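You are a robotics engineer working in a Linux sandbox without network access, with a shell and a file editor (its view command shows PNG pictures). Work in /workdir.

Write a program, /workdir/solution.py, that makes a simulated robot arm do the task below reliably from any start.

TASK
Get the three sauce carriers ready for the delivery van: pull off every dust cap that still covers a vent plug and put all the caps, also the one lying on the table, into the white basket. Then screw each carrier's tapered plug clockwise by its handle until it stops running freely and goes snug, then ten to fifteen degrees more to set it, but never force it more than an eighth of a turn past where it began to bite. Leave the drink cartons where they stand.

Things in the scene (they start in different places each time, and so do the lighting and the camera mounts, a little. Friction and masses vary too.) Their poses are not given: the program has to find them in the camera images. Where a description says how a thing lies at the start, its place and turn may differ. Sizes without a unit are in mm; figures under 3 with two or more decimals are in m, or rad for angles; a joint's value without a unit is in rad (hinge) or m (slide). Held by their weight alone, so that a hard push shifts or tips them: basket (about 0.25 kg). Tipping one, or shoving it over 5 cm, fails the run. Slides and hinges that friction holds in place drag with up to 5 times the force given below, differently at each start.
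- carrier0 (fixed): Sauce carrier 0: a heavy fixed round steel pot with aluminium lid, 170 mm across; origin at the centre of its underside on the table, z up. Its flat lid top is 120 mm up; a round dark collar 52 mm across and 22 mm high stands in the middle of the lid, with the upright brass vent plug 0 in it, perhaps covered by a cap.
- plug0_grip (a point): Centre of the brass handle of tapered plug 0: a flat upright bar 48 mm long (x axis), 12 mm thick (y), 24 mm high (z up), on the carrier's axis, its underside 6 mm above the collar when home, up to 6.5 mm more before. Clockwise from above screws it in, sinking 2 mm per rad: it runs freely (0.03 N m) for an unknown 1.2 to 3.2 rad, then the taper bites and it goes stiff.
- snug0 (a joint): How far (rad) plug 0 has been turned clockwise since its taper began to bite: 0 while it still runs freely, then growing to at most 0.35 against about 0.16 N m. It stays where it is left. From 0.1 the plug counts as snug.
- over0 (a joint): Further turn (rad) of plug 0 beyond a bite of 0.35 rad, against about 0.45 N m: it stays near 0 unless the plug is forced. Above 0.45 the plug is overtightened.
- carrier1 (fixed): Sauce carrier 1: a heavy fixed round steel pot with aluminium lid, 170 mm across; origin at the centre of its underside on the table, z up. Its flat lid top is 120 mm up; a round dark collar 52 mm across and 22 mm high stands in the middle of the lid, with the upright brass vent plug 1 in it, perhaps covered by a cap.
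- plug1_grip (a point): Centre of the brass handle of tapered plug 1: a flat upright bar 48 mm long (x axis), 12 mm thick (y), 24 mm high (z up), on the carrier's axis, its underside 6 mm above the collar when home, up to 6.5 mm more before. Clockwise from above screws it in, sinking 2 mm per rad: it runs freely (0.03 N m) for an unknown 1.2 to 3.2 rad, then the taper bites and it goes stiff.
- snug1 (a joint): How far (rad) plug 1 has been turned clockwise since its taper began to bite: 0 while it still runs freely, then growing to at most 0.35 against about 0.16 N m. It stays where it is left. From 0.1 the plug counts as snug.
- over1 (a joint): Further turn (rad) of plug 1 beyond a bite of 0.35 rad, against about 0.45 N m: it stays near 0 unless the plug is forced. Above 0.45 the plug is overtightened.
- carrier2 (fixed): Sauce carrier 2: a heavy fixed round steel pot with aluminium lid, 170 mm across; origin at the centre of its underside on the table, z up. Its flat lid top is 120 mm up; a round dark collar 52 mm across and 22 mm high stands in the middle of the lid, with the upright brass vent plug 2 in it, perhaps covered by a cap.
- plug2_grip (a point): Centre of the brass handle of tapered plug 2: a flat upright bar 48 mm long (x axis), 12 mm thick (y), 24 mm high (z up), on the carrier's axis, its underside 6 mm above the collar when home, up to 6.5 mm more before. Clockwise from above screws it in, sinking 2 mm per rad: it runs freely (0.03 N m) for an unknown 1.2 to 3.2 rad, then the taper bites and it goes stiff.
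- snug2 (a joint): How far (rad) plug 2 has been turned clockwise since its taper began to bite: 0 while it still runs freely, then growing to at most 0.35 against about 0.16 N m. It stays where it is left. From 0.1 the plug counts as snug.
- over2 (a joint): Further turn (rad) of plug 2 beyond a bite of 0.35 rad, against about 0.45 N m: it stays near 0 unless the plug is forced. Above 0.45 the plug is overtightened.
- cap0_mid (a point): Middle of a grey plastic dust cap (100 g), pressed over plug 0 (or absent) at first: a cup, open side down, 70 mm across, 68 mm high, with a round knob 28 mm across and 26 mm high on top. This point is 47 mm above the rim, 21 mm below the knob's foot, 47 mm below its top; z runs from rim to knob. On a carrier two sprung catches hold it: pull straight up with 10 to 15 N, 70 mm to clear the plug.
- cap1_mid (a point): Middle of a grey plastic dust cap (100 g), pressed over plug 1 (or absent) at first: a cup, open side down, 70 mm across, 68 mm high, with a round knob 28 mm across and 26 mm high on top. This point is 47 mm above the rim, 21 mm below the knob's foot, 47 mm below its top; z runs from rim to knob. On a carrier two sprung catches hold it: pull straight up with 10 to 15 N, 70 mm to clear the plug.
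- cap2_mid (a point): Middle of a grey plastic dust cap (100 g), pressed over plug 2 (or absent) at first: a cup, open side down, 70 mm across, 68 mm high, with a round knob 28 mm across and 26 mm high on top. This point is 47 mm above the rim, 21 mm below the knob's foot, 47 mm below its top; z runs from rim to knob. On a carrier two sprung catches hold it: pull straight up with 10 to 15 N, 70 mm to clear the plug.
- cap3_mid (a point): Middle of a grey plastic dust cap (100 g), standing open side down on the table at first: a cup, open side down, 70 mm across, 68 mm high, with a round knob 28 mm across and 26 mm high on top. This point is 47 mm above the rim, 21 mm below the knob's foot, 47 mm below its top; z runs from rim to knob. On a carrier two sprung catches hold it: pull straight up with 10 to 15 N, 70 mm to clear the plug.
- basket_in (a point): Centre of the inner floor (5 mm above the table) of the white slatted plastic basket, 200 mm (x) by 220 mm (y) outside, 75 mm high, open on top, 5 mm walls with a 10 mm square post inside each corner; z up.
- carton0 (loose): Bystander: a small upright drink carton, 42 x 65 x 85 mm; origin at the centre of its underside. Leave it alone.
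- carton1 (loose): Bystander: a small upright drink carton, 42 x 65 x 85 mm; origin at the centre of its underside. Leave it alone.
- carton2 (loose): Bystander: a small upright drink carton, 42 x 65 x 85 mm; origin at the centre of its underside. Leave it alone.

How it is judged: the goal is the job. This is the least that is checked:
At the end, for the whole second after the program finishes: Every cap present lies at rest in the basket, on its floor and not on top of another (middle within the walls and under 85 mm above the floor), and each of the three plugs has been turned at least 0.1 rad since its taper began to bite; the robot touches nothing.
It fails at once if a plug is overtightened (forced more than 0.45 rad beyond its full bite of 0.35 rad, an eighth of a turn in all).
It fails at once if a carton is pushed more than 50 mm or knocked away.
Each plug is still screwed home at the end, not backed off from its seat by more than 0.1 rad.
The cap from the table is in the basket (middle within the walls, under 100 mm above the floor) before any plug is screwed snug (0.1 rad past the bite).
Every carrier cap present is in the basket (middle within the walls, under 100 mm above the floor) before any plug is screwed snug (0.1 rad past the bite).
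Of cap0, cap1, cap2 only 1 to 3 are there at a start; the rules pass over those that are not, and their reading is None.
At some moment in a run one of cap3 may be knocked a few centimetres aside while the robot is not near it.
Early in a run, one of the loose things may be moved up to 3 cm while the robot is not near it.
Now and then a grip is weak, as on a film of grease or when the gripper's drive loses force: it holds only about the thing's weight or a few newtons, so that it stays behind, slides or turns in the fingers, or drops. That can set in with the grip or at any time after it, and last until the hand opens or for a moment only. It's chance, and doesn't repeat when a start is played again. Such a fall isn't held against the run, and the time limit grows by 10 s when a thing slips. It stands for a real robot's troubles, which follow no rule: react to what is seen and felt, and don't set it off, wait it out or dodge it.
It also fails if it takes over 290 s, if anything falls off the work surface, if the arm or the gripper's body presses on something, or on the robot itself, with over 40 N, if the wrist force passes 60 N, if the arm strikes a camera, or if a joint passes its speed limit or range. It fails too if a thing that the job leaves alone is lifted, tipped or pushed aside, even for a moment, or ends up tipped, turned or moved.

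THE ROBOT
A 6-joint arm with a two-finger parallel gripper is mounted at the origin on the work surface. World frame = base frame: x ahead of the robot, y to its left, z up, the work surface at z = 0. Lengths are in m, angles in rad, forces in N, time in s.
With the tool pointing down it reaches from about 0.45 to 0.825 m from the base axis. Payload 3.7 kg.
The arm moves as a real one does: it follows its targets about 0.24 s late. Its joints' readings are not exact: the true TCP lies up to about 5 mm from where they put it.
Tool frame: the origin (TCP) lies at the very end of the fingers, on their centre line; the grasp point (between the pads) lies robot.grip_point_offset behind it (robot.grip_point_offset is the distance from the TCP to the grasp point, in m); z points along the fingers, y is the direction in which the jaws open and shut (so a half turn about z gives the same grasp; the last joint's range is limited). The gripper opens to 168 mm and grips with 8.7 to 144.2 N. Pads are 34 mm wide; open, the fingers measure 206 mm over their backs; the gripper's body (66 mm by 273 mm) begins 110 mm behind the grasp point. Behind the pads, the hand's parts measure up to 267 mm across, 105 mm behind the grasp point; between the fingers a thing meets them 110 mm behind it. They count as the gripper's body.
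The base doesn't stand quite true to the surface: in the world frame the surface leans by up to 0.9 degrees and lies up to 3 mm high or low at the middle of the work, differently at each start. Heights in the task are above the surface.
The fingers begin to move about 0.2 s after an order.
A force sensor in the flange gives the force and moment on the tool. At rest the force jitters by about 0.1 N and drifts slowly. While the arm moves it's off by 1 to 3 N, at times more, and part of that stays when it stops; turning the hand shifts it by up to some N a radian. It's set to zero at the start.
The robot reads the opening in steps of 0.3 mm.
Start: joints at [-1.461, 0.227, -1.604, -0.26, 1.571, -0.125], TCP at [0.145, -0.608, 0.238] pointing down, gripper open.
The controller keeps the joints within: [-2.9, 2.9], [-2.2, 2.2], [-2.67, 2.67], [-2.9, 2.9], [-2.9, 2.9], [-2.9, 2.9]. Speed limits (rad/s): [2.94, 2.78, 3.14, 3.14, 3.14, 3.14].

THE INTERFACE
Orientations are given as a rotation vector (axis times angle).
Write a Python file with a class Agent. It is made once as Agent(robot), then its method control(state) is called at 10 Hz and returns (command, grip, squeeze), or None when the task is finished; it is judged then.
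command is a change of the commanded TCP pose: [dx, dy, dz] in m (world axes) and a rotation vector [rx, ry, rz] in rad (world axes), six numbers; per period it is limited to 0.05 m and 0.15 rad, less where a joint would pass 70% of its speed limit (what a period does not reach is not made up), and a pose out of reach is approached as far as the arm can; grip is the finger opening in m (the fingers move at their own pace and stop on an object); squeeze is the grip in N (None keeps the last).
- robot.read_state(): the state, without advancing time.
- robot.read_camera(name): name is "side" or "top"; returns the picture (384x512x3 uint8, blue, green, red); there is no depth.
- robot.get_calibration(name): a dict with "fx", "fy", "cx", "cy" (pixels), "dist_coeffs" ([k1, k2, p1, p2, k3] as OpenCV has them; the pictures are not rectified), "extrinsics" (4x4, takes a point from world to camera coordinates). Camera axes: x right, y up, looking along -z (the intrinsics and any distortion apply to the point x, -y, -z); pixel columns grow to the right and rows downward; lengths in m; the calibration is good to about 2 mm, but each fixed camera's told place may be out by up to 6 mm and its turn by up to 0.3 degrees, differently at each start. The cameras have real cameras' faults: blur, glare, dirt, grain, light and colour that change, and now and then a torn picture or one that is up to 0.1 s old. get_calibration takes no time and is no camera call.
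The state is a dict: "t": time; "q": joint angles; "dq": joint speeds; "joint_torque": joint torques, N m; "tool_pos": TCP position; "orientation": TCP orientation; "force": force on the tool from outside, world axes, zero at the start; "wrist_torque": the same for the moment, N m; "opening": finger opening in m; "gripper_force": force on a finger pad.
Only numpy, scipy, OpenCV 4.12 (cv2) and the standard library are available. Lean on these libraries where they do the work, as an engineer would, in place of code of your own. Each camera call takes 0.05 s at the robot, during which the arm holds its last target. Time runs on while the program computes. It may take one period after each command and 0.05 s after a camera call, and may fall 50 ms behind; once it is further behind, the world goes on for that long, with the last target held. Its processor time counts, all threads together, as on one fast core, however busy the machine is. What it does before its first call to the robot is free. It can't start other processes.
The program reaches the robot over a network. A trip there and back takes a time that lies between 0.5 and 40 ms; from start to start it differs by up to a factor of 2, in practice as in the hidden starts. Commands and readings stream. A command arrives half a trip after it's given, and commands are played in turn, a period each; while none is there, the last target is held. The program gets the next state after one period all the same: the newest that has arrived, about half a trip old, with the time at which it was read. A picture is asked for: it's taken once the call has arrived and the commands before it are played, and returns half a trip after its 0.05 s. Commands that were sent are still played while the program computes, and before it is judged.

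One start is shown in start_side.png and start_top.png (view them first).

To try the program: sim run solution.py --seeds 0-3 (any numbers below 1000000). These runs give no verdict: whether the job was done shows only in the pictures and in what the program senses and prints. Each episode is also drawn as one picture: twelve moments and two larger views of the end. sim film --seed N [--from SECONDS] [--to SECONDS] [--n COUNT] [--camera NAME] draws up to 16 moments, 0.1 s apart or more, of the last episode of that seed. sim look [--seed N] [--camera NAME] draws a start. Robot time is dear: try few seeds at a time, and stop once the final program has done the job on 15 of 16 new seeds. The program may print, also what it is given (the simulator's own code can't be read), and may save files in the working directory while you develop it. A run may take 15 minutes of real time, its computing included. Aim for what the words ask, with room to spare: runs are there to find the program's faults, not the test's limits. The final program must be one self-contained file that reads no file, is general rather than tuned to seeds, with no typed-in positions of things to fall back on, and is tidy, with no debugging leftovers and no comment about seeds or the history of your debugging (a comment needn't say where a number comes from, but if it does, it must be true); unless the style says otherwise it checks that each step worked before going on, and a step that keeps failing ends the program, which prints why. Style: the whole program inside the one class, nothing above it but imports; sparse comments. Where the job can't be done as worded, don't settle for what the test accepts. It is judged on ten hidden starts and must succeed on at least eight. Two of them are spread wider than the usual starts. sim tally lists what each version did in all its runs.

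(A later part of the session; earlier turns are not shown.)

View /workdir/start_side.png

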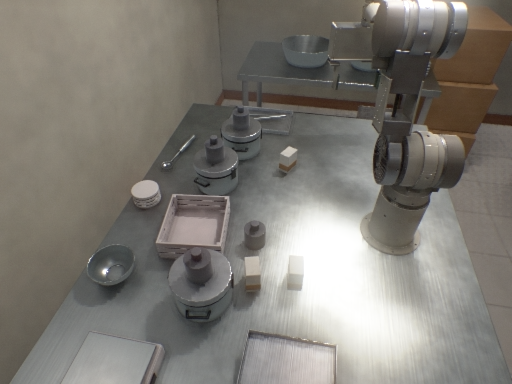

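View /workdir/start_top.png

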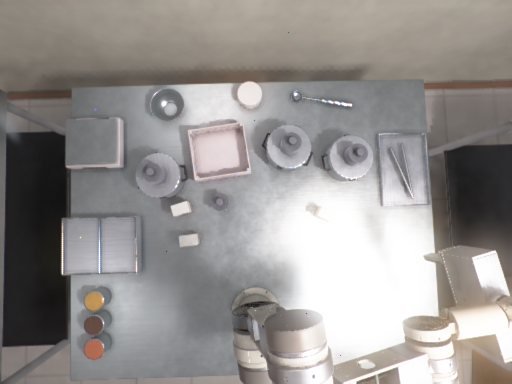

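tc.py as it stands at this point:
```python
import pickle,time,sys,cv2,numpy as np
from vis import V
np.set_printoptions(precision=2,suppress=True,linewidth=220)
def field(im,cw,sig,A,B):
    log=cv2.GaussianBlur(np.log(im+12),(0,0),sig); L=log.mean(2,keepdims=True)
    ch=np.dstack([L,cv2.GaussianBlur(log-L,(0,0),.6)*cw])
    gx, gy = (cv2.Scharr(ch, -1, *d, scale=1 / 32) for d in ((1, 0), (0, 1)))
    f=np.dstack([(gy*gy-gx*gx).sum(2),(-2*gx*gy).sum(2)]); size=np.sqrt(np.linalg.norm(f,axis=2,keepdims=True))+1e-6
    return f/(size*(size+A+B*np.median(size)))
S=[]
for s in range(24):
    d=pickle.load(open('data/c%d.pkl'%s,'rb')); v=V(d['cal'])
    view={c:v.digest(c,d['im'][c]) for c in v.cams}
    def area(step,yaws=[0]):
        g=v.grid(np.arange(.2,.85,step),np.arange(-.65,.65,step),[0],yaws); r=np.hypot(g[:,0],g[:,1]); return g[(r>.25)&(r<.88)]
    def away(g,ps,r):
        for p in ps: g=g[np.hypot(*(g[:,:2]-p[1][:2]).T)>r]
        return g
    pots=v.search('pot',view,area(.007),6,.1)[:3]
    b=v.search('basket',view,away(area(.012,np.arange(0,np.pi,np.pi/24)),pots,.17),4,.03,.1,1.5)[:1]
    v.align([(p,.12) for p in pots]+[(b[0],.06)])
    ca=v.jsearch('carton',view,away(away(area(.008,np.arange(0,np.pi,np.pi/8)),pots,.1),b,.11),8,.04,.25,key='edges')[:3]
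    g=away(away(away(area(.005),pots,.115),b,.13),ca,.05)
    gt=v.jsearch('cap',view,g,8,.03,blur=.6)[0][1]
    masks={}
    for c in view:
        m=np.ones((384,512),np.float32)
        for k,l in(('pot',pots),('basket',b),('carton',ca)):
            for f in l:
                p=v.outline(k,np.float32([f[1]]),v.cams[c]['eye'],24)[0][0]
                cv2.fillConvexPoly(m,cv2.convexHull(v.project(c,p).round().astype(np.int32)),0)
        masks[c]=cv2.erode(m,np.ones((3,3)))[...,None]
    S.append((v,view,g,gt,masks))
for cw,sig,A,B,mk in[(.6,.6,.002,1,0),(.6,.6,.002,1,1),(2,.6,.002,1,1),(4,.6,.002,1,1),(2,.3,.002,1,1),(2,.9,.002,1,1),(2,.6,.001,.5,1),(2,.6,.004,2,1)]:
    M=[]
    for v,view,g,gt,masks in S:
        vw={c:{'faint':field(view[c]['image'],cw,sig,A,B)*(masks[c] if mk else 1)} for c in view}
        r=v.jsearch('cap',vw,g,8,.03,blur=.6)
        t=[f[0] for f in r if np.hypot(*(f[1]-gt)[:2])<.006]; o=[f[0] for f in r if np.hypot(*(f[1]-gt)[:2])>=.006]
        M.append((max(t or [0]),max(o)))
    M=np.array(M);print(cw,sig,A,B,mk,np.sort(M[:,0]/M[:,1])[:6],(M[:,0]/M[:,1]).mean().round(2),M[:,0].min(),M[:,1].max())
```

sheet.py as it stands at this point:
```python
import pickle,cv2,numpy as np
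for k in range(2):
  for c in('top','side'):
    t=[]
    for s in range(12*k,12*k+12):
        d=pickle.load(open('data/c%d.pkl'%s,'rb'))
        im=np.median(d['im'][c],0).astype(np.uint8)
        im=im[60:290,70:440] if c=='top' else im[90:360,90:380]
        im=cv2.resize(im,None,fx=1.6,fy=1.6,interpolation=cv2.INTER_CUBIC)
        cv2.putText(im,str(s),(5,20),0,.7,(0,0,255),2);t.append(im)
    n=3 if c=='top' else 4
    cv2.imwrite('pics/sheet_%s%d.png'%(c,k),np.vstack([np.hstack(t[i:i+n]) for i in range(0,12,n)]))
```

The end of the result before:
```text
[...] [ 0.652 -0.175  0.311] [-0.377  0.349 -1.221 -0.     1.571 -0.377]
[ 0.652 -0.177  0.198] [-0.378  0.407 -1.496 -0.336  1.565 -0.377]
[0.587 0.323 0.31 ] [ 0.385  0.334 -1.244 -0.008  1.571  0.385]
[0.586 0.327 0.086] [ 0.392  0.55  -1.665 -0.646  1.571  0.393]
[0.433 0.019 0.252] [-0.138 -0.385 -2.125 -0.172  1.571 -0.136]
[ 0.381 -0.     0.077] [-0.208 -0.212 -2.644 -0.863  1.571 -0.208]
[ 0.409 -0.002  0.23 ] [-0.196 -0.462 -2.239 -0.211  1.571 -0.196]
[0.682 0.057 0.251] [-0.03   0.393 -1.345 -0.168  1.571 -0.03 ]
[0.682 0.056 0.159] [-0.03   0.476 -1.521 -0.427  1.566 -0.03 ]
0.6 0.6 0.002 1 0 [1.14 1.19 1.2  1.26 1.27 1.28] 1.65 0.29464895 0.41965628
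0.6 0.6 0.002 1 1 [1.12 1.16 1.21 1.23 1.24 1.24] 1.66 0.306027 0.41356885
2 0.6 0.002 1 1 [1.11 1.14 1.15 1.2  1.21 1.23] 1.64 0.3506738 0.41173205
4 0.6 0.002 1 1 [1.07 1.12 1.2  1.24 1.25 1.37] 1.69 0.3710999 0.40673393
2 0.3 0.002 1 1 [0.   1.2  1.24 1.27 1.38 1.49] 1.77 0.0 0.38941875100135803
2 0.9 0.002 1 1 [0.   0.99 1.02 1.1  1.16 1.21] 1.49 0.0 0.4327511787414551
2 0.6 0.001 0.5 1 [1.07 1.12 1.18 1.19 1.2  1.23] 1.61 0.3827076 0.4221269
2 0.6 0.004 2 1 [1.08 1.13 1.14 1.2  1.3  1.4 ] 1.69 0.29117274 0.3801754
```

```bash
cd /workdir; python3 - <<'E'
s=open('tc.py').read()
s=s[:s.index("for cw,sig,A,B,mk in")]+'''
Z=[];M=[]
for i,(v,view,g,gt,masks) in enumerate(S):
    vw={c:{'faint':field(view[c]['image'],2.5,.4,.002,1)*masks[c]} for c in view}
    r=v.jsearch('cap',vw,g,20,.02,blur=.6)
    def feat(p):
        out=[]
        for c in view:
            a=np.arange(12)*np.pi/6; ring=lambda r,z:np.c_[r*np.cos(a),r*np.sin(a),0*a+z]+p[:3]
            k=np.log(v.sample(view[c]['image'],v.project(c,ring(.006,.094)[None]))[0].mean(1)+12)
            sh=np.log(v.sample(view[c]['image'],v.project(c,(ring(.021,.068) if c=='top' else ring(.004,.072)+[0,.012,0])[None]))[0].mean(1)+12)
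            out+=[k.mean()-sh.mean(),k.std()]
        return np.array(out)
    t=[f for f in r if np.hypot(*(f[1]-gt)[:2])<.006]; o=[f for f in r if np.hypot(*(f[1]-gt)[:2])>=.006]
    print(i,[(np.array([f[0],f[2],f[3]]),feat(f[1])) for f in t[:1]],'|',o[0][1][:2],np.array([o[0][0],o[0][2],o[0][3]]),feat(o[0][1]))
'''
open('tc2.py','w').write(s)
E
OMP_NUM_THREADS=1 python3 tc2.py | sed 's/array//g; s/, dtype=float32//g'
```

```text
0 [(([0.42, 0.34, 0.5 ]), ([0.1 , 0.01, 0.24, 0.02]))] | [ 0.54 -0.02] [0.32 0.35 0.28] [-0.14  0.13  0.12  0.06]
1 [(([0.46, 0.61, 0.31]), ([0.16, 0.01, 0.35, 0.01]))] | [ 0.46 -0.1 ] [0.31 0.3  0.33] [0.06 0.11 0.38 0.05]
2 [(([0.47, 0.44, 0.51]), ([0.19, 0.01, 0.37, 0.01]))] | [0.83 0.31] [0.28 0.31 0.25] [ 0.02  0.04 -0.56  0.02]
3 [(([0.38, 0.41, 0.35]), ([0.17, 0.01, 0.29, 0.03]))] | [0.81 0.32] [0.31 0.38 0.25] [ 0.09  0.01 -0.28  0.12]
4 [(([0.48, 0.53, 0.43]), ([0.15, 0.02, 0.68, 0.01]))] | [0.49 0.09] [0.33 0.53 0.13] [0.12 0.02 0.08 0.15]
5 [(([0.56, 0.51, 0.6 ]), ([0.14, 0.01, 0.28, 0.01]))] | [ 0.43 -0.04] [0.36 0.3  0.42] [-0.02  0.05  0.08  0.05]
6 [(([0.53, 0.68, 0.39]), ([0.13, 0.01, 0.39, 0.02]))] | [ 0.45 -0.09] [0.32 0.32 0.33] [-0.2   0.04 -0.24  0.08]
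7 [(([0.41, 0.51, 0.31]), ([0.23, 0.01, 0.51, 0.01]))] | [0.81 0.31] [0.34 0.52 0.15] [ 0.05  0.01 -0.32  0.02]
8 [(([0.57, 0.66, 0.47]), ([0.14, 0.01, 0.49, 0.02]))] | [ 0.45 -0.12] [0.39 0.41 0.36] [-0.01  0.08 -0.08  0.16]
9 [(([0.49, 0.35, 0.62]), ([0.13, 0.02, 0.36, 0.01]))] | [0.48 0.07] [0.3  0.37 0.23] [-0.22  0.03 -0.01  0.01]
10 [(([0.54, 0.54, 0.54]), ([0.14, 0.01, 0.31, 0.02]))] | [ 0.44 -0.03] [0.29 0.45 0.12] [-0.22  0.03  0.22  0.01]
11 [(([0.57, 0.59, 0.55]), ([0.03, 0.  , 0.61, 0.02]))] | [0.55 0.06] [0.37 0.49 0.24] [-0.01  0.04  0.34  0.06]
12 [(([0.68, 0.69, 0.67]), ([0.15, 0.01, 1.03, 0.1 ]))] | [0.41 0.14] [0.44 0.39 0.49] [-0.03  0.16  0.16  0.39]
13 [(([0.59, 0.51, 0.67]), ([0.13, 0.02, 0.3 , 0.02]))] | [0.47 0.08] [0.39 0.38 0.4 ] [0.11 0.02 0.07 0.07]
14 [(([0.58, 0.57, 0.59]), ([0.16, 0.01, 0.69, 0.02]))] | [0.82 0.33] [0.3  0.48 0.13] [-0.01  0.04 -0.34  0.01]
15 [(([0.67, 0.6 , 0.74]), ([0.11, 0.03, 1.04, 0.04]))] | [0.45 0.1 ] [0.43 0.5  0.36] [0.07 0.05 1.34 0.26]
16 [(([0.55, 0.45, 0.64]), ([0.17, 0.01, 0.81, 0.03]))] | [0.46 0.04] [0.31 0.24 0.38] [-0.19  0.02 -0.49  0.08]
17 [(([0.47, 0.47, 0.47]), ([0.19, 0.02, 0.28, 0.02]))] | [0.41 0.13] [0.35 0.51 0.19] [-0.24  0.03 -0.08  0.03]
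18 [(([0.39, 0.4 , 0.38]), ([0.15, 0.02, 0.56, 0.01]))] | [0.82 0.3 ] [0.26 0.28 0.24] [ 0.23  0.03 -0.01  0.02]
19 [(([0.58, 0.6 , 0.55]), ([0.13, 0.02, 0.56, 0.04]))] | [ 0.51 -0.04] [0.39 0.38 0.4 ] [-0.24  0.05 -0.21  0.16]
20 [(([0.59, 0.57, 0.6 ]), ([0.17, 0.01, 0.82, 0.01]))] | [0.47 0.08] [0.28 0.17 0.39] [-0.12  0.06 -0.55  0.15]
21 [(([0.39, 0.45, 0.33]), ([0.17, 0.02, 0.34, 0.03]))] | [0.82 0.32] [0.33 0.52 0.14] [ 0.07  0.   -0.27  0.02]
22 [(([0.44, 0.36, 0.53]), ([0.15, 0.03, 0.41, 0.01]))] | [0.82 0.31] [0.35 0.51 0.2 ] [ 0.    0.   -0.42  0.01]
23 [(([0.53, 0.5 , 0.55]), ([0.17, 0.02, 0.73, 0.02]))] | [0.47 0.  ] [0.35 0.27 0.43] [-0.03  0.15 -0.08  0.24]
```

```bash
cd /workdir; cat > solution.py <<'E'
import cv2
import numpy as np
from scipy.spatial.transform import Rotation


class Agent:
    """Puts the dust caps into the basket, then screws the vent plugs snug.

    Poses are (x, y, z, yaw) and the tool always points down. The steps are
    generators that yield once per control period.
    """

    DT = 0.1
    LID_Z, LID_R, COLLAR_H, COLLAR_D, HANDLE_T = 0.120, 0.085, 0.022, 0.052, 0.012
    CUP_H, CUP_R, KNOB_H, KNOB_R = 0.068, 0.035, 0.026, 0.014
    BASKET, FLOOR_Z, CARTON = (0.200, 0.220, 0.075), 0.005, (0.042, 0.065, 0.085)
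    PAD_W, FINGER_T, PITCH = 0.034, 0.019, 0.002
    # How a cap can rest: elevation of its axis, height of the cup's centre.
    RESTS = {"upright": (np.pi / 2, 0.034), "lying": (0.0, 0.035),
             "leaning": (-0.68, 0.0486), "inverted": (-np.pi / 2, 0.060)}
    TRAVEL_Z, REACH, WRIST_MAX = 0.26, (0.378, 0.825), 2.8
    SET_ANGLE, BITE_STEP = np.radians(13), 0.055

    def __init__(self, robot):
        self.cams = {name: self.camera(robot.get_calibration(name)) for name in ("top", "side")}
        self.robot = robot
        self.target = None
        self.grip, self.squeeze = 0.06, 10.0
        self.landmarks = []
        self.idle_torques = []
        self.plan = self.run()

    def control(self, state):
        self.state = state
        axis = Rotation.from_rotvec(state["orientation"]).as_matrix()[:, 0]
        yaw = self.nearest(np.arctan2(axis[1], axis[0]), state["q"][0] - state["q"][5], 2 * np.pi)
        self.pose = np.r_[state["tool_pos"], yaw]
        if self.target is None:
            self.target, self.home = self.pose.copy(), self.pose.copy()
            radius, azimuth = self.polar(self.pose)[:2]
            self.arm_offset = radius * np.sin(azimuth - state["q"][0])
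        before = self.target.copy()
        try:
            next(self.plan)
        except StopIteration:
            return None
        dx, dy, dz, turn = self.target - before
        return [dx, dy, dz, 0.0, 0.0, turn], self.grip, self.squeeze

    # ------------------------------------------------------------------ the job

    def run(self):
        try:
            yield from self.survey()
            yield from self.collect_caps()
            for pot in sorted(self.pots, key=lambda p: p[1]):
                yield from self.screw_plug(pot)
            print("Done: the caps are in the basket and the plugs are set.")
        except RuntimeError as reason:
            print("Stopped:", reason)
            yield from self.release(self.state["opening"] + 0.02)
            yield from self.rise(self.TRAVEL_Z)
        yield from self.wait(5)

    def survey(self):
        for _ in range(3):
            self.view = {name: self.photograph(name, 7) for name in self.cams}
            if self.find_fixtures():
                break
            yield from self.wait(5)
        else:
            raise RuntimeError("the three carriers and the basket were not found")
        self.stored, self.rejected = [], []
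        self.cartons = self.find_cartons()
        self.capped = [pot for pot in self.pots if not self.shows_brass(pot)]
        self.remember_background()

    def collect_caps(self):
        total, table_cap_waits, disturbed, failures = len(self.capped) + 1, True, False, 0
        while self.capped or len(self.stored) < total:
            if failures > 5:
                raise RuntimeError("a cap could not be brought into the basket")
            if self.capped:
                pot = min(self.capped, key=lambda p: self.distance(p, self.basket))
                hang = yield from self.pull_cap(pot, disturbed)
            else:
                self.cartons = self.find_cartons()
                score, rest, cap = self.find_table_cap() if table_cap_waits else self.find_dropped_cap()
                if score < 0.27:
                    hang = None
                elif self.in_basket(cap):
                    self.stored.append((rest, cap))
                    continue
                else:
                    hang = yield from self.pick_cap(rest, cap)
                    table_cap_waits = table_cap_waits and hang is None and failures < 3
            if hang is None or not (yield from self.store_cap(hang)):
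                print("A cap was missed or slipped; looking again.")
                disturbed, failures = True, failures + 1
            yield from self.look()

    def look(self):
        yield from self.release(self.state["opening"] + 0.01 if self.grip == 0 else self.grip)
        yield from self.rise(self.TRAVEL_Z)
        yaw = self.base_angle(self.home) - self.state["q"][5]
        yield from self.move([*self.home[:2], self.TRAVEL_Z, yaw], 0.75, idle=True)
        self.view = {name: self.photograph(name, 5) for name in self.cams}
        self.capped = [pot for pot in self.pots if not self.shows_brass(pot)]
        near = self.basket + self.grid(self.span(0.04, 0.008), self.span(0.04, 0.008), [0], self.span(0.24, 0.08))
        self.basket = self.search("basket", near, self.fields("edges"), turn=0.06)[0][1]
        self.stored = self.find_stored_caps(len(self.stored))

    def pull_cap(self, pot, disturbed):
        """Returns how far the held cap hangs below the fingertips, or None."""
        cap, doubt = pot + [0, 0, self.LID_Z, 0], 0.0
        if disturbed:
            near = cap + self.grid(self.span(0.03, 0.005), self.span(0.03, 0.005), np.arange(0, 0.065, 0.008), [0])
            cap, doubt = self.search("upright", near, self.fields("faint"))[0][1], 0.012
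        spot, margin = self.to_arm(cap + [0, 0, self.CUP_H, 0])
        yaw = self.nearest(0, self.base_angle(spot), np.pi / 2)
        self.grip = 0.058
        yield from self.travel(spot, yaw, spot[2] + self.KNOB_H + 0.04)
        shoulder = yield from self.touch(spot[2] + margin + doubt + self.KNOB_H * disturbed,
                                         spot[2] - margin - doubt, 0.012)
        if shoulder is None:
            return None
        for quarter in (np.pi / 2, 0):
            if not (yield from self.pinch(2 * self.KNOB_R)):
                return None
            if quarter:
                yield from self.release(0.058)
                yield from self.move(self.target + [0, 0, 0, quarter * np.sign(self.state["q"][5])])
                yield from self.wait(3)
        if not disturbed or not self.landmarks:
            self.landmarks.append((cap, np.r_[self.pose[:2], shoulder - self.CUP_H] - cap[:3]))
        self.squeeze = 60.0
        yield from self.wait(3)
        yield from self.rise(self.target[2] + 0.02, 0.04)
        yield from self.rise(self.target[2] + 0.065, 0.15)
        yield from self.wait(2)
        self.capped = [other for other in self.capped if other is not pot]
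        return self.CUP_H + 0.003 if self.holding() else None

    def pick_cap(self, rest, cap):
        """Lifts a loose cap by its knob, or by its cup if it has fallen over."""
        spot, margin = self.to_arm(cap)
        if not self.REACH[0] - 0.008 < np.hypot(*spot[:2]) < self.REACH[1]:
            raise RuntimeError("a cap lies out of reach")
        upright = rest == "upright"
        if upright:
            width, opening, height = 2 * self.KNOB_R, 0.058, self.CUP_H
        else:
            width, opening, height = 2 * self.CUP_R, 0.096, self.RESTS[rest][1] - 0.012
        free = rest in ("upright", "inverted")
        yaws = np.arange(0, np.pi, np.pi / 24) if free else cap[3] + self.span(0.3, 0.1)
        yaw, room = self.best_yaw(cap + [0, 0, height, 0], yaws, opening, None if free else cap[3])
        if room < 0.002:
            raise RuntimeError("there is no room for the fingers around a cap")
        self.grip = opening
        yield from self.travel(spot, yaw)
        if self.has_moved(rest, cap):
            return None
        start = spot[2] + self.CUP_H + self.KNOB_H + margin
        if upright:
            contact = yield from self.touch(start, spot[2] + height - margin - 0.004, 0.014)
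            if contact is None:
                self.rejected.append(cap)
            if contact is None or contact > spot[2] + height + 0.015:
                return None
        elif (yield from self.touch(start, spot[2] + height, 0.016)) is not None:
            return None
        if not (yield from self.pinch(width, centre=False)):
            return None
        self.squeeze = 40.0
        yield from self.wait(3)
        yield from self.rise(self.target[2] + 0.03, 0.08)
        return height + 0.003 * upright if self.holding() else None

    def store_cap(self, hang):
        upright = self.state["opening"] < 0.05
        place = self.free_place()
        yaw, _ = self.best_yaw(place + [0, 0, hang, 0], np.arange(0, np.pi, np.pi / 24),
                               self.state["opening"] + 0.016, self.target[3], self.to_arm(place)[0])
        spot, margin = self.to_arm(place + [0, 0, hang, 0])
        path = self.from_polar(np.linspace(self.polar(self.target), self.polar(spot), 30).T).T
        things = self.obstacles()
        below = np.array([self.distance(path, thing).min() < thing[2] + 0.07 for thing in things])
        z = max(things[below, 3].max() + hang + 0.035, self.target[2], 0.15)
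        yield from self.rise(z, 0.2)
        if self.holding():
            yield from self.move([*spot[:2], z, yaw], 0.3)
            yield from self.settle()
        if not self.holding():
            return False
        # The rim and the stored caps are passed slowly, in case the cap has shifted in the fingers.
        rim = spot[2] + self.BASKET[2] - self.FLOOR_Z
        contact = yield from self.touch(rim + margin + 0.01, rim - 0.012, 0.018, retreat=0.001)
        if contact is not None and upright:
            contact = yield from self.feel_for_gap(rim)
        if contact is None:
            start = spot[2] + margin + 0.012 if upright else self.target[2]
            contact = yield from self.touch(start, spot[2] - margin - 0.004, 0.014, retreat=0.0)
        held = self.holding()
        yield from self.release(self.state["opening"] + 0.016)
        if held:
            self.stored.append(("upright" if upright else "lying", place))
        return held

    def feel_for_gap(self, rim):
        """The held cap has landed on something: edge it toward the middle until it goes down."""
        inward = self.to_arm(self.basket)[0][:2] - self.target[:2]
        for _ in range(3):
            yield from self.rise(self.target[2] + 0.004)
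            yield from self.move(self.target + np.r_[0.008 * inward / np.linalg.norm(inward), 0, 0])
            if (yield from self.touch(self.target[2], rim - 0.012, 0.012, retreat=0.001)) is None:
                return None
        raise RuntimeError("the cap does not go down into the basket")

    def screw_plug(self, pot):
        handle = self.find_handle(pot)
        for _ in range(3):
            if (yield from self.centre_on_plug(pot, handle)):
                break
            yield from self.look()
            handle = self.find_handle(pot)
        else:
            raise RuntimeError("a plug's collar could not be found by touch")
        plug = {"origin": self.target[3], "samples": [], "bite": None}
        for _ in range(6):
            outcome = yield from self.turn_plug(plug)
            yaw = self.pose[3] + self.slack(plug)
            yield from self.release(0.064)
            if outcome == "set":
                yield from self.rise(self.TRAVEL_Z)
                return
            print("Taking a new hold of the plug:", outcome)
            rewound = self.start_yaw(pot, yaw)
            plug["origin"] += rewound - yaw
            yield from self.move([*self.target[:3], rewound], idle=True)
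            yield from self.wait(5)
        raise RuntimeError("a plug could not be turned home")

    def centre_on_plug(self, pot, handle):
        """Feels the lid's height and the plug's axis, and leaves the open jaws astride the handle."""
        spot, margin = self.to_arm(pot + [0, 0, self.LID_Z, 0])
        yaw = self.start_yaw(pot, handle)
        self.grip = 0.086
        yield from self.travel(spot, yaw - np.pi / 2)
        lid = yield from self.touch(spot[2] + margin, spot[2] - margin - 0.005, 0.006, retreat=0.008)
        if lid is None or not (yield from self.pinch(self.COLLAR_D)):
            return False
        yield from self.release(0.068)
        # The lowest part of the handle is skipped, as the thicker stem is there.
        yield from self.move([*self.target[:2], lid + self.COLLAR_H + 0.017, yaw], idle=True)
        yield from self.wait(4)
        self.landmarks.append((pot, np.r_[self.pose[:2], lid - self.LID_Z] - pot[:3]))
        return True

    def turn_plug(self, plug):
        """Turns clockwise in one hold, until the plug is set or a new hold is needed."""
        bias = self.torque_bias()
        zero = self.state["wrist_torque"][2] - bias(self.pose[3])
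        force = self.state["force"].copy()
        plug["closed"] = None
        if not (yield from self.pinch(self.HANDLE_T)):
            return "the jaws did not close on the handle"
        self.squeeze = 45.0
        yield from self.wait(4)
        plug["closed"] = min(self.state["opening"], self.HANDLE_T + 0.0005)
        first, samples, rested = plug["origin"] - self.pose[3], plug["samples"], 0
        while True:
            angle = plug["origin"] - self.pose[3] - self.slack(plug)
            if self.slack(plug) > 0.05:
                return "the grip gave way"
            if np.linalg.norm(self.state["force"] - force) > 35:
                return "the hand binds on the plug"
            if angle > first + 0.04 and not rested:
                samples.append((angle, self.state["wrist_torque"][2] - bias(self.pose[3]) - zero))
                plug["bite"] = self.find_bite(np.array(samples))
            commanded = plug["origin"] - self.target[3]
            if plug["bite"] is not None:
                step = np.clip(plug["bite"] + self.SET_ANGLE - commanded, 0, 0.025)
                rested = rested + 1 if step == 0 and commanded - angle < 0.012 else 0
                if rested > 2:
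                    print("Plug bit after %.2f rad and was set by %.1f degrees."
                          % (plug["bite"], np.degrees(angle - plug["bite"])))
                    return "set"
            elif commanded > 4.0:
                raise RuntimeError("a plug never went snug")
            elif self.base_angle(self.target) - self.target[3] > self.WRIST_MAX - 0.3:
                if commanded - angle < 0.012:
                    return "the wrist is at its limit"
                step = 0
            else:
                step = 0.06 if commanded < 0.8 else 0.035
            self.target -= [0, 0, step * self.PITCH, step]
            yield

    def find_bite(self, samples):
        """The angle at which the torque stepped up from its free-running level and stayed up."""
        angle, torque = samples.T
        for i in np.flatnonzero(angle[:-1] > 0.5):
            free = torque[(angle < angle[i] - 0.07) & (angle > angle[i] - 0.6)]
            if len(free) < 3:
                continue
            level = np.median(free) + self.BITE_STEP
            if min(torque[i], torque[i + 1], np.median(torque[i:])) > level:
                return (angle[i - 1] + angle[i]) / 2
        return None

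    def slack(self, plug):
        """How far the handle lags the hand when it pries the jaws apart."""
        if plug["closed"] is None:
            return 0.0
        return max(0.0, self.state["opening"] - plug["closed"] - 0.0004) / self.PAD_W

    def torque_bias(self):
        """The sensor's reading about z with nothing held, as a function of the yaw."""
        yaw, torque = np.array(self.idle_torques[-250:]).T
        terms = np.c_[np.cos(yaw), np.sin(yaw), np.ones(len(yaw))]
        a, b, _ = np.linalg.solve(terms.T @ terms + np.diag([0.05, 0.05, 0]), terms.T @ torque)
        return lambda y: a * np.cos(y) + b * np.sin(y)

    # ------------------------------------------------------------------ planning

    def to_arm(self, seen):
        """Corrects a pose from the cameras by what was touched nearby; also gives the doubt in height."""
        if not self.landmarks:
            return seen + np.r_[0.35 * self.side_shift, 0, 0], 0.015
        gaps = np.array([self.distance(seen, where) for where, _ in self.landmarks])
        shift = np.average([s for _, s in self.landmarks], axis=0, weights=(gaps + 0.05) ** -2)
        return seen + np.r_[shift, 0], min(0.006 + 0.02 * gaps.min(), 0.018)

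    def obstacles(self):
        """Everything known as upright cylinders: x, y, radius, top."""
        things = []
        for pot in self.pots:
            capped = any(pot is other for other in self.capped)
            things += [[*pot[:2], self.LID_R, self.LID_Z], [*pot[:2], 0.115, 0.105],
                       [*pot[:2], *((self.CUP_R, 0.218) if capped else (0.026, 0.179))]]
        for carton in self.cartons:
            things += [[*xy, 0.029, self.CARTON[2]] for xy in self.to_world(carton, [[0, -0.013], [0, 0.013]])]
        wall = [p for t in np.linspace(-1, 1, 12) for s in (-1, 1) for p in ((s, t), (t, s))]
        wall = np.array(wall) * self.BASKET[:2] / 2
        things += [[*xy, 0.003, self.BASKET[2]] for xy in self.to_world(self.basket, wall)]
        for rest, cap in self.stored:
            things.append([*cap[:2], self.KNOB_R if rest == "upright" else 0.05, 0.099])
        return np.array(things)

    def best_yaw(self, spot, yaws, opening, preferred, where=None):
        """The yaw that leaves the fingers and the gripper's body most room, and that room."""
        things = self.obstacles()
        rooms = []
        for yaw in yaws:
            local = np.abs(self.to_local([*spot[:3], yaw], things[:, :2]))
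            finger = [0, (opening + self.FINGER_T) / 2]
            parts = ((finger, [self.PAD_W / 2, self.FINGER_T / 2], 0.0), ([0, 0], [0.033, 0.137], 0.116))
            rooms.append(min(
                np.maximum(np.linalg.norm((np.abs(local - mid) - half).clip(0), axis=1) - things[:, 2],
                           spot[2] + bottom - things[:, 3]).min() for mid, half, bottom in parts))
        preferred = self.base_angle(spot) if preferred is None else preferred
        turn = np.abs(self.nearest(yaws, preferred, np.pi) - preferred)
        best = np.argmax(np.minimum(rooms, 0.03) - 0.004 * turn)
        wrist = np.clip(self.base_angle(self.target) - self.target[3], -1.1, 1.1)
        return self.nearest(yaws[best], self.base_angle(spot) - wrist, np.pi), rooms[best]

    def free_place(self):
        """A place on the basket's floor, clear of the walls and the stored caps, far corners first."""
        half = np.array(self.BASKET[:2]) / 2 - 0.005 - self.CUP_R
        local = self.grid(self.span(half[0], 0.002), self.span(half[1], 0.002))
        world = self.to_world(self.basket, local)
        room = (half - np.abs(local)).min(1)
        for rest, cap in self.stored:
            along = [0] if rest in ("upright", "inverted") else [-0.015, 0.025]
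            for xy in self.to_world(cap, [[x, 0] for x in along]):
                room = np.minimum(room, self.distance(world, xy) - 2 * self.CUP_R)
        room[np.hypot(*world.T) > self.REACH[1] - 0.01] = -1
        best = np.argmax(np.minimum(room, 0.014) + 0.05 * np.abs(local).sum(1) + 0.01 * self.distance(world, self.pose))
        if room[best] < -0.005:
            raise RuntimeError("there is no free place left in the basket")
        return np.r_[world[best], self.FLOOR_Z, 0]

    def in_basket(self, pose):
        return bool((np.abs(self.to_local(self.basket, pose[:2])) < np.array(self.BASKET[:2]) / 2).all())

    def base_angle(self, pose):
        radius, azimuth = self.polar(pose)[:2]
        return azimuth - np.arcsin(self.arm_offset / radius)

    def start_yaw(self, pot, handle):
        """The hold on a handle that leaves the wrist most clockwise travel."""
        return self.nearest(handle, self.base_angle(pot) + self.WRIST_MAX - np.pi / 2, np.pi)

    # ------------------------------------------------------------------ motion

    def wait(self, periods):
        for _ in range(periods):
            yield

    def move(self, goal, speed=0.35, idle=False):
        """A smooth move, swung about the base. `idle` marks one in free air with an empty hand."""
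        start = self.polar(self.target)
        way = self.polar(goal) - start
        length = np.linalg.norm([way[0], way[1] * (start[0] + way[0] / 2), way[2]])
        peak_times = (length / speed, abs(way[1]) / 1.3, abs(way[3]) / 1.4, abs(way[3] - way[1]) / 1.8)
        periods = int(np.ceil(max(np.pi / 2 * max(peak_times), np.sqrt(4 * length)) / self.DT))
        for k in range(1, periods + 1):
            self.target = self.from_polar(start + way * (1 - np.cos(np.pi * k / periods)) / 2)
            yield
            if idle and k > 3:
                self.idle_torques.append((self.pose[3], self.state["wrist_torque"][2]))

    def rise(self, z, speed=0.35):
        if z > self.target[2]:
            yield from self.move([*self.target[:2], z, self.target[3]], speed)

    def travel(self, spot, yaw, z=0.0):
        z = max(z, self.TRAVEL_Z)
        radius = np.hypot(*spot[:2])
        yield from self.rise(z)
        yield from self.move([*(spot[:2] * np.clip(radius, *self.REACH) / radius), z, yaw], 0.7, idle=True)
        yield from self.settle()

    def settle(self):
        for _ in range(15):
            if np.linalg.norm(self.pose[:3] - self.target[:3]) < 0.004:
                return
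            yield
        raise RuntimeError("the arm did not reach its goal")

    def touch(self, start, lowest, speed, retreat=0.003):
        """Goes down to `start`, then creeps on. Returns the height of contact, or None."""
        if start < self.target[2]:
            yield from self.move([*self.target[:2], start, self.target[3]], 0.25)
        yield from self.wait(3)
        yield from self.settle()
        baseline = self.state["force"][2] + 0.5
        while self.pose[2] > lowest + 0.002:
            yield
            push = self.state["force"][2] - baseline
            if push > 4.0:
                contact = self.pose[2]
                self.target[2] = contact + retreat
                yield from self.wait(6)
                return contact
            baseline += 0.15 * push
            self.target[2] = max(self.target[2] - speed * self.DT, lowest - 0.001)
        return None

    def pinch(self, width, centre=True):
        """Closes lightly; on a fixed thing the hand then yields until it is centred."""
        force, sag = self.state["force"].copy(), (self.pose - self.target)[:2]
        jaws = np.array([-np.sin(self.target[3]), np.cos(self.target[3])])
        self.grip, self.squeeze = 0.0, 10.0
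        yield from self.wait(4)
        for _ in range(15):
            opening = self.state["opening"]
            yield
            if abs(self.state["opening"] - opening) < 0.0005:
                break
        for _ in range(5 if centre else 0):
            push = (self.state["force"] - force)[:2] @ jaws
            gap = max(0.0, self.state["opening"] - width - 0.001) / 2 * (abs(push) > 4)
            shift = ((self.pose - self.target)[:2] - sag) @ jaws + np.sign(push) * gap + 0.0001 * push
            self.target[:2] += np.clip(shift, -0.01, 0.01) * jaws
            yield from self.wait(6 if abs(shift) > 0.001 else 1)
            if abs(shift) < 0.002:
                break
        self.held_width = width
        return abs(self.state["opening"] - width) < 0.004

    def holding(self):
        return self.state["opening"] > self.held_width - 0.008

    def release(self, opening):
        self.grip, self.squeeze = opening, 20.0
        for _ in range(15):
            if self.state["opening"] > opening - 0.005:
                return
            yield

    # ------------------------------------------------------------------ finding things

    def find_fixtures(self):
        top, side = ({name: self.view[name]["edges"]} for name in ("top", "side"))
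        candidates = []
        for score, pot in self.search("pot", self.area(0.007), top, 6, 0.1):
            side_score, twin = self.refine("pot", pot, side, 0.016)
            candidates.append((score + side_score, pot, twin))
        pots = sorted(candidates, key=lambda c: -c[0])[:3]
        self.pots = [pot for _, pot, _ in pots]
        candidates = []
        poses = self.away(self.area(0.012, np.arange(0, np.pi, np.pi / 24)), self.pots, 0.17)
        for score, basket in self.search("basket", poses, top, 5, 0.03, 0.1, blur=1.5):
            side_score, twin = self.refine("basket", basket, side, 0.016)
            candidates.append((score + side_score, basket, twin))
        basket = max(candidates, key=lambda c: c[0])
        if min(pots[-1][0], basket[0]) < 0.7:
            return False
        self.side_shift = np.mean([(twin - pot)[:2] for _, pot, twin in pots], axis=0)
        heights = np.outer([self.LID_Z] * 3 + [0.06], [0, 0, 1])
        self.align_side(*(np.array([c[k][:3] for c in pots + [basket]]) + heights for k in (1, 2)))
        turned = [basket[1], basket[1] + [0, 0, 0, np.pi / 2]]
        self.basket = max((self.refine("basket", pose, self.fields("edges"), 0.012, 0.05) for pose in turned),
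                          key=lambda found: found[0])[1]
        return True

    def align_side(self, seen_from_top, seen_from_side):
        """Warps the side camera's projection to agree with the top camera."""
        a, b = self.project("side", seen_from_top), self.project("side", seen_from_side)
        terms = np.c_[a - a.mean(0), np.ones(len(a))]
        fit = np.linalg.solve(terms.T @ terms + np.diag([4000, 2000, 0]), terms.T @ (b - a))
        warp = np.eye(3)
        warp[:2] += np.c_[fit[:2].T, fit[2] - a.mean(0) @ fit[:2]]
        self.cams["side"]["matrix"] = np.float32(warp @ self.cams["side"]["matrix"])

    def find_cartons(self):
        poses = self.on_table(self.area(0.008, np.arange(0, np.pi, np.pi / 8)), 0.015)
        found = self.search("carton", poses, self.fields("edges"), 8, 0.04, 0.25)
        cartons = []
        for _, carton in found:
            if all(self.distance(carton, other) > 0.04 for other in cartons):
                cartons.append(carton)
        return cartons[:3]

    def find_table_cap(self):
        poses = self.away(self.on_table(self.area(0.005), 0.028), self.cartons + self.rejected, 0.045)
        found = self.search("upright", poses, self.fields("faint"), 20, 0.02, blur=0.6)
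        score, cap = max(((score + self.knob_contrast(cap), cap) for score, cap in found), key=lambda f: f[0])
        return score, "upright", cap

    def knob_contrast(self, cap):
        """A bonus for the top of a knob showing brighter than its foot."""
        turn = np.arange(12) * np.pi / 6
        ring = np.c_[np.cos(turn), np.sin(turn), np.zeros(12)]
        toward = self.cams["side"]["eye"][:2] - cap[:2]
        feet = {"top": 0.021 * ring + [0, 0, self.CUP_H],
                "side": 0.004 * ring + np.r_[0.012 * toward / np.linalg.norm(toward), self.CUP_H + 0.004]}
        bonus = 0.0
        for name, full in (("top", 0.12), ("side", 0.25)):
            points = cap[:3] + np.array([0.006 * ring + [0, 0, self.CUP_H + self.KNOB_H], feet[name]])
            top, foot = np.log(self.sample(name, self.view[name]["image"], points) + 12).mean((1, 2))
            bonus += 0.07 * np.clip((top - foot) / full, -0.5, 1)
        return bonus

    def remember_background(self):
        """Keeps the first view's edges, less the caps, so that a dropped cap stands out later."""
        caps = [self.find_table_cap()[2]] + [pot + [0, 0, self.LID_Z, 0] for pot in self.capped]
        self.background = {}
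        for name, camera in self.cams.items():
            keep = np.ones(self.view[name]["faint"].shape[:2], np.uint8)
            for pixels in self.project(name, self.outline("upright", np.float32(caps), camera["eye"], 24)[0]):
                cv2.fillConvexPoly(keep, cv2.convexHull(pixels.round().astype(np.int32)), 0)
            self.background[name] = self.view[name]["faint"] * cv2.erode(keep, np.ones((5, 5)))[..., None]

    def find_new_cap(self, spots, count):
        """The best cap in any resting pose, among edges that were not in the first view."""
        fields = {name: self.view[name]["faint"] - 0.5 * self.background[name] for name in self.cams}
        found = []
        for rest in self.RESTS:
            yaws = [0] if rest in ("upright", "inverted") else np.arange(16) * np.pi / 8
            poses = np.concatenate([spots + [0, 0, 0, yaw] for yaw in yaws])
            for score, cap in self.search(rest, poses, fields, count, 0.012, 0.25 * (len(yaws) > 1)):
                found.append((score + (self.knob_contrast(cap) / 2 if rest == "upright" else 0), rest, cap))
        return max(found, key=lambda f: f[0])

    def basket_spots(self, stored):
        xy = self.to_world(self.basket, self.grid(self.span(0.064, 0.008), self.span(0.072, 0.008)))
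        spots = np.c_[xy, np.tile([self.FLOOR_Z, 0], (len(xy), 1))]
        return self.away(spots, [cap for _, cap in stored], 0.058)

    def find_stored_caps(self, count):
        stored = []
        while len(stored) < count and len(self.basket_spots(stored)):
            stored.append(self.find_new_cap(self.basket_spots(stored), 2)[1:])
        return stored

    def find_dropped_cap(self):
        table = self.away(self.on_table(self.area(0.009), 0.028), self.cartons + self.rejected, 0.045)
        lid = self.grid(self.span(0.081, 0.009), self.span(0.081, 0.009), [self.LID_Z], [0])
        lid = lid[np.abs(np.hypot(*lid[:, :2].T) - 0.07) < 0.015]
        perch = self.grid(self.span(0.027, 0.009), self.span(0.027, 0.009), [0.142, 0.16, 0.178], [0])
        raised = self.away(np.concatenate([pot + np.r_[lid, perch] for pot in self.pots]), self.rejected, 0.02)
        return self.find_new_cap(np.r_[table, raised, self.basket_spots(self.stored)], 6)

    def has_moved(self, rest, cap):
        """A last check from the side, with the hand already above the cap."""
        views = self.view["side"], self.photograph("side", 3)
        near = cap + self.grid(self.span(0.048, 0.004), self.span(0.048, 0.004), [0], [0])
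        before, now = (self.match(rest, near, {"side": view["faint"]}) for view in views)
        here = self.distance(near, cap) < 0.007
        return now[here].max() < 0.6 * before[here].max() and (now - before).max() > 0.25

    def shows_brass(self, pot):
        points = pot[:3] + self.grid(self.span(0.02, 0.005), self.span(0.02, 0.005), [0.165])
        return any(np.percentile(self.sample(name, view["warmth"], points[None]), 90) > 0.1
                   for name, view in self.view.items())

    def find_handle(self, pot):
        fields = {name: view["edges"] + self.edge_field(view["warmth"][..., None], 0.04)
                  for name, view in self.view.items()}
        poses = pot + self.grid(self.span(0.004, 0.002), self.span(0.004, 0.002), [0.149, 0.153],
                                np.arange(0, np.pi, np.pi / 48))
        return poses[self.match("handle", poses, fields).argmax(), 3]

    def area(self, step, yaws=(0,)):
        poses = self.grid(np.arange(0.15, 0.85, step), self.span(0.65, step), [0], yaws)
        return poses[np.abs(np.hypot(*poses[:, :2].T) - 0.56) < 0.31]

    def on_table(self, poses, radius):
        outside = np.abs(self.to_local(self.basket, poses[:, :2])) > np.array(self.BASKET[:2]) / 2 + radius
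        return self.away(poses[outside.any(1)], self.pots, self.LID_R + radius)

    # ------------------------------------------------------------------ matching outlines to pictures

    @staticmethod
    def camera(calibration):
        c = calibration
        lens = np.array([[c["fx"], 0, c["cx"]], [0, c["fy"], c["cy"]], [0, 0, 1]])
        mount = np.asarray(c["extrinsics"], float)
        maps = cv2.initUndistortRectifyMap(lens, np.asarray(c["dist_coeffs"], float), None, lens,
                                           (512, 384), cv2.CV_32FC1)
        return {"matrix": np.float32(lens @ np.diag([1, -1, -1]) @ mount[:3]),
                "eye": np.float32(-mount[:3, :3].T @ mount[:3, 3]), "maps": maps}

    def photograph(self, name, count):
        frames = np.sort([self.robot.read_camera(name) for _ in range(count)], axis=0)
        image = frames[1:-1].mean(0, dtype=np.float32)
        image = cv2.remap(image, *self.cams[name]["maps"], cv2.INTER_CUBIC).clip(0, 255)
        log = np.log(image + 12)
        grey = log.mean(2, keepdims=True)
        tinted = np.dstack([cv2.GaussianBlur(grey, (0, 0), 0.4), 2.5 * cv2.GaussianBlur(log - grey, (0, 0), 0.7)])
        warmth = (image[..., 2] - image[..., 0]) / (image[..., 2] + image[..., 0] + 20)
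        return {"image": image, "warmth": warmth - np.median(warmth), "faint": self.edge_field(tinted),
                "edges": self.edge_field(cv2.GaussianBlur(log, (0, 0), 0.6), 0.043)}

    @staticmethod
    def edge_field(channels, knee=None):
        """Edge direction as (cos 2a, sin 2a), with a length that saturates above the knee."""
        gx, gy = (np.atleast_3d(cv2.Scharr(channels, -1, *d, scale=1 / 32)) for d in ((1, 0), (0, 1)))
        field = np.dstack([(gy * gy - gx * gx).sum(2), (-2 * gx * gy).sum(2)])
        size = np.sqrt(np.linalg.norm(field, axis=2, keepdims=True)) + 1e-6
        return field / (size * (size + (knee or 0.002 + np.median(size))))

    def fields(self, key):
        return {name: view[key] for name, view in self.view.items()}

    def project(self, name, points):
        matrix = self.cams[name]["matrix"]
        rays = np.float32(points) @ matrix[:, :3].T + matrix[:, 3]
        return rays[..., :2] / rays[..., 2:]

    def sample(self, name, image, points):
        return cv2.remap(image, self.project(name, points), None, cv2.INTER_LINEAR)

    def search(self, kind, poses, fields, count=1, apart=0.0, turn=0.0, blur=1.0):
        """The best (score, pose) pairs, best first, refined from a coarse list of poses."""
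        scores = self.match(kind, poses, {n: cv2.GaussianBlur(f, (0, 0), blur) for n, f in fields.items()}, 12)
        found = []
        for _ in range(count):
            pose = poses[scores.argmax()]
            scores[self.distance(poses, pose) < apart] = -1
            found.append(self.refine(kind, pose, fields, 0.0075, turn))
        return sorted(found, key=lambda f: -f[0])

    def refine(self, kind, pose, fields, reach, turn=0.0):
        for scale in (1, 0.25):
            shifts = np.linspace(-1, 1, 7) * reach * scale
            poses = pose + self.grid(shifts, shifts, [0], np.linspace(-1, 1, 5) * turn * scale if turn else [0])
            scores = self.match(kind, poses, fields, 30)
            pose = poses[scores.argmax()]
        return scores.max(), pose

    def match(self, kind, poses, fields, detail=24):
        """For each pose, how well the thing's outline runs along the edges in the pictures."""
        scores = np.zeros(len(poses))
        for name, field in fields.items():
            for i in range(0, len(poses), 1000):
                points, steps = self.outline(kind, np.float32(poses[i:i + 1000]), self.cams[name]["eye"], detail)
                pixels = self.project(name, points)
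                dx, dy = np.moveaxis(self.project(name, points + 0.1 * steps) - pixels, -1, 0)
                length = np.hypot(dx, dy) + 1e-9
                edge = cv2.remap(field, pixels, None, cv2.INTER_LINEAR)
                along = (edge[..., 0] * (dx * dx - dy * dy) + edge[..., 1] * 2 * dx * dy) / length
                scores[i:i + 1000] += along.sum(1) / length.sum(1)
        return scores / len(fields)

    def outline(self, kind, poses, eye, detail):
        """Points on the edges visible from `eye`, and the weighted step along the edge at each."""
        if kind == "basket":
            return self.box(eye, poses, self.BASKET, detail // 3)
        if kind == "carton":
            return self.box(eye, poses, self.CARTON, detail // 6)
        if kind == "handle":
            return self.box(eye, poses, (0.048, self.HANDLE_T, 0.024), detail // 4)
        up = np.tile(np.float32([0, 0, 1]), (len(poses), 1))
        if kind == "pot":
            return self.cylinder(eye, poses[:, :3] + up * (self.LID_Z - 0.005), up, self.LID_R, 0.010, 2 * detail)
        elevation, height = self.RESTS[kind]
        heading = np.stack([np.cos(poses[:, 3]), np.sin(poses[:, 3]), 0 * poses[:, 3]], 1)
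        axis = np.float32(heading * np.cos(elevation) + up * np.sin(elevation))
        centre = poses[:, :3] + up * height
        cup = self.cylinder(eye, centre, axis, self.CUP_R, self.CUP_H, detail)
        knob = self.cylinder(eye, centre + axis * (self.CUP_H + self.KNOB_H) / 2, axis,
                             self.KNOB_R, self.KNOB_H, detail // 2)
        if kind != "upright":
            knob[1][((eye - centre) * axis).sum(1) < -0.6 * np.linalg.norm(eye - centre, axis=1)] = 0
        return np.concatenate([cup[0], knob[0]], 1), np.concatenate([cup[1], knob[1]], 1)

    @staticmethod
    def cylinder(eye, centre, axis, radius, height, count):
        along = ((eye - centre) * axis).sum(1, keepdims=True)
        toward = eye - centre - along * axis
        toward /= np.linalg.norm(toward, axis=1, keepdims=True) + 1e-9
        frame = np.stack([toward, np.cross(axis, toward), axis * np.copysign(1, along)], 1)
        turn = (np.arange(count) + 0.5) * 2 * np.pi / count - np.pi
        ring = np.c_[radius * np.cos(turn), radius * np.sin(turn), np.full(count, height / 2)]
        step = np.c_[-np.sin(turn), np.cos(turn), np.zeros(count)] * radius * 2 * np.pi / count
        front, rows = np.abs(turn) < np.pi / 2, count // 6
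        sides = [[0, s * radius, height * ((k + 0.5) / rows - 0.5)] for s in (-1, 1) for k in range(rows)]
        points = np.float32(np.vstack([ring, ring[front] * [1, 1, -1], sides]))
        steps = np.float32(np.vstack([step, step[front] / 2, [[0, 0, height / rows]] * 2 * rows]))
        return centre[:, None] + points @ frame, steps @ frame

    @staticmethod
    def box(eye, poses, size, count):
        frame = np.float32(Rotation.from_euler("z", -poses[:, 3:]).as_matrix())
        local_eye = (frame @ (eye - poses[:, :3])[..., None])[..., 0]
        corners = np.float32(np.array([[1, 1, 0], [-1, 1, 0], [-1, -1, 0], [1, -1, 0]]) * size / 2)
        up = np.float32([0, 0, size[2]])
        share = np.float32((np.arange(count) + 0.5) / count)[:, None]
        walls = [(corners[k - 1], corners[k]) for k in range(4)]
        facing = [(local_eye - (a + b) / 2) @ (a + b) > 0 for a, b in walls]
        points, steps = [], []
        for k, (a, b) in enumerate(walls):
            for start, way, weight in ((a + up, b - a, np.ones(len(poses))), (a, b - a, facing[k] / 2),
                                       (a, up, (facing[k] | facing[k - 1]) / 2)):
                points.append(start + share * way)
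                steps.append(np.float32(weight)[:, None, None] * np.tile(way / count, (count, 1)))
        return poses[:, None, :3] + np.vstack(points) @ frame, np.concatenate(steps, 1) @ frame

    # ------------------------------------------------------------------ geometry

    @staticmethod
    def nearest(angle, to, period):
        return to + (angle - to + period / 2) % period - period / 2

    @staticmethod
    def polar(pose):
        return np.array([np.hypot(pose[0], pose[1]), np.arctan2(pose[1], pose[0]), pose[2], pose[3]])

    @staticmethod
    def from_polar(polar):
        return np.array([polar[0] * np.cos(polar[1]), polar[0] * np.sin(polar[1]), polar[2], polar[3]])

    @staticmethod
    def to_world(pose, local):
        c, s = np.cos(pose[3]), np.sin(pose[3])
        return np.asarray(local) @ [[c, s], [-s, c]] + pose[:2]

    @staticmethod
    def to_local(pose, world):
        c, s = np.cos(pose[3]), np.sin(pose[3])
        return (world - pose[:2]) @ [[c, -s], [s, c]]

    @staticmethod
    def distance(a, b):
        return np.linalg.norm(a[..., :2] - b[..., :2], axis=-1)

    @staticmethod
    def span(half, step):
        return np.arange(-round(half / step), round(half / step) + 1) * step

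    @staticmethod
    def grid(*axes):
        return np.stack(np.meshgrid(*axes, indexing="ij"), -1).reshape(-1, len(axes))

    def away(self, poses, things, radius):
        for thing in things:
            poses = poses[self.distance(poses, thing) > radius]
        return poses
E
sed -i 's/, self.target\[3\], self.to_arm(place)\[0\])/, self.target[3])/; s/preferred, where=None)/preferred)/' solution.py
cat > off.py <<'E'
import pickle,time,sys,cv2,numpy as np,itertools
from solution import Agent
np.set_printoptions(precision=3,suppress=True,linewidth=200)
class R:
    def __init__(s,d): s.d=d; s.it={c:itertools.cycle(d['im'][c]) for c in d['im']}
    def get_calibration(s,c): return s.d['cal'][c]
    def read_camera(s,c): return next(s.it[c])
Z=[]
for s in range(24):
    d=pickle.load(open('data/c%d.pkl'%s,'rb')); a=Agent(R(d)); t0=time.process_time()
    a.control(d['st']); t1=time.process_time()
    c=a.find_table_cap(); t2=time.process_time(); f=a.find_dropped_cap() if s<4 else None
    print(s,'%.1f %.1f'%(t1-t0,time.process_time()-t2),len(a.capped),a.basket,'%.2f'%c[0],c[2][:2],np.array([a.find_handle(p) for p in a.pots if a.shows_brass(p)]),f)
E
OMP_NUM_THREADS=1 OPENBLAS_NUM_THREADS=1 python3 off.py
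cat > devtail.py <<'E'


import pickle, time, traceback
Base = Agent
class Agent(Base):
    def __init__(s, robot):
        name = 'data/r_%d.pkl' % (time.time() * 1e6); print(name); s.fh = open(name, 'wb', buffering=0)
        s.fh.write(pickle.dumps({'cal': {c: robot.get_calibration(c) for c in ('top', 'side')}}))
        Base.__init__(s, robot)
    def where(s):
        g = s.plan; n = []
        while g is not None and hasattr(g, 'gi_code'):
            n.append(g.gi_code.co_name); g = g.gi_yieldfrom
        return '/'.join(x for x in n[1:] if x not in ('collect_caps', 'screw_plug'))
    def control(s, st):
        out = Base.control(s, st)
        s.fh.write(pickle.dumps(dict(st, cmd=s.target.copy(), pose=s.pose, tag=s.where(), sq=s.squeeze, grip=s.grip)))
        if out is None: print('landmarks', [(w[:2].round(2).tolist(), (d * 1e3).round(1).tolist()) for w, d in s.landmarks], 'side', (s.side_shift*1e3).round(1))
        return out
    def photograph(s, name, n):
        v = Base.photograph(s, name, n)
        s.fh.write(pickle.dumps({'photo': name, 'image': v['image'].astype(np.float16), 'at': s.state['t']}))
        return v
    def find_stored_caps(s, n):
        r = Base.find_stored_caps(s, n)
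        s.fh.write(pickle.dumps({'stored': r, 'basket': s.basket}))
        s.last = [(k[:3], (s.to_local(s.basket, c[:2]) * 1e3).round().astype(int).tolist()) for k, c in r]
        return r
    def find_table_cap(s):
        r = Base.find_table_cap(s); print('%.0f table cap %.2f' % (s.state['t'], r[0]), r[2][:2].round(3)); return r
    def find_dropped_cap(s):
        r = Base.find_dropped_cap(s); print('%.0f dropped cap %.2f' % (s.state['t'], r[0]), r[1], r[2].round(3)); return r
    def collect_caps(s):
        yield from Base.collect_caps(s); print('%.0f stored' % s.state['t'], s.last)
    def turn_plug(s, plug):
        r = yield from Base.turn_plug(s, plug)
        s.fh.write(pickle.dumps({'plug': plug, 'outcome': r})); return r
E
cat solution.py devtail.py > dev.py; echo "    SET_ANGLE = 0.5" >> dev.py
```

```text
0 2.0 2.9 2 [0.588 0.328 0.    3.042] 0.54 [ 0.538 -0.009] [3.076] (np.float64(0.5500377118587494), 'upright', array([ 0.484, -0.337,  0.142,  0.   ]))
1 1.9 2.8 2 [ 0.478 -0.361  0.    -0.019] 0.66 [ 0.458 -0.087] [2.88] (np.float64(0.5870276913046837), 'upright', array([ 0.457, -0.087,  0.   ,  0.   ]))
2 1.9 3.1 2 [0.7   0.128 0.    0.038] 0.60 [0.503 0.104] [1.702] (np.float64(0.5349010601639748), 'upright', array([0.503, 0.103, 0.   , 0.   ]))
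3 3.0 3.4 2 [0.66  0.154 0.    0.131] 0.58 [ 0.388 -0.164] [2.029] (np.float64(0.5080876275897026), 'upright', array([ 0.388, -0.164,  0.   ,  0.   ]))
4 3.8 0.0 1 [ 0.568 -0.188  0.    -0.038] 0.62 [0.493 0.08 ] [0.327 2.749] None
5 4.5 0.0 1 [0.615 0.292 0.    0.093] 0.67 [ 0.428 -0.058] [2.094 2.749] None
6 4.4 0.0 2 [0.642 0.123 0.    0.081] 0.68 [ 0.461 -0.116] [2.618] None
7 4.0 0.0 3 [ 0.486 -0.386  0.     0.013] 0.58 [ 0.385 -0.168] [] None
8 1.9 0.0 2 [ 0.535  0.06   0.    -0.031] 0.69 [ 0.446 -0.131] [2.291] None
9 2.4 0.0 2 [0.459 0.302 0.    0.081] 0.64 [0.476 0.094] [2.291] None
10 2.2 0.0 1 [ 0.524 -0.35   0.     0.125] 0.66 [ 0.425 -0.016] [2.225 2.749] None
11 2.4 0.0 1 [ 0.478 -0.342  0.     0.093] 0.66 [0.537 0.061] [2.487 0.982] None
12 2.1 0.0 1 [ 0.604 -0.025  0.    -0.013] 0.83 [0.413 0.13 ] [1.833 1.244] None
13 2.2 0.0 3 [0.564 0.341 0.    0.044] 0.73 [0.473 0.071] [] None
14 3.1 0.0 3 [ 0.571 -0.376  0.     0.013] 0.68 [0.463 0.031] [] None
15 2.9 0.0 1 [ 0.487 -0.338  0.     0.112] 0.83 [0.454 0.112] [1.767 1.767] None
16 2.7 0.0 1 [ 0.623 -0.116  0.     0.162] 0.72 [0.459 0.023] [2.16  3.076] None
17 2.6 0.0 2 [ 0.573 -0.188  0.     2.998] 0.59 [0.408 0.149] [1.963] None
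18 3.2 0.0 1 [ 0.582 -0.113  0.     2.992] 0.52 [0.451 0.143] [2.291 0.327] None
19 2.7 0.0 2 [ 0.695 -0.052  0.     0.038] 0.71 [ 0.511 -0.054] [0.] None
20 2.4 0.0 3 [0.657 0.023 0.    0.093] 0.72 [0.471 0.055] [] None
21 2.5 0.0 2 [0.647 0.025 0.    0.068] 0.57 [ 0.414 -0.116] [0.851] None
22 2.7 0.0 3 [ 0.561 -0.383  0.     0.1  ] 0.59 [0.495 0.052] [] None
23 2.5 0.0 1 [ 0.622 -0.2    0.    -0.044] 0.67 [ 0.469 -0.011] [2.029 1.963] None
```

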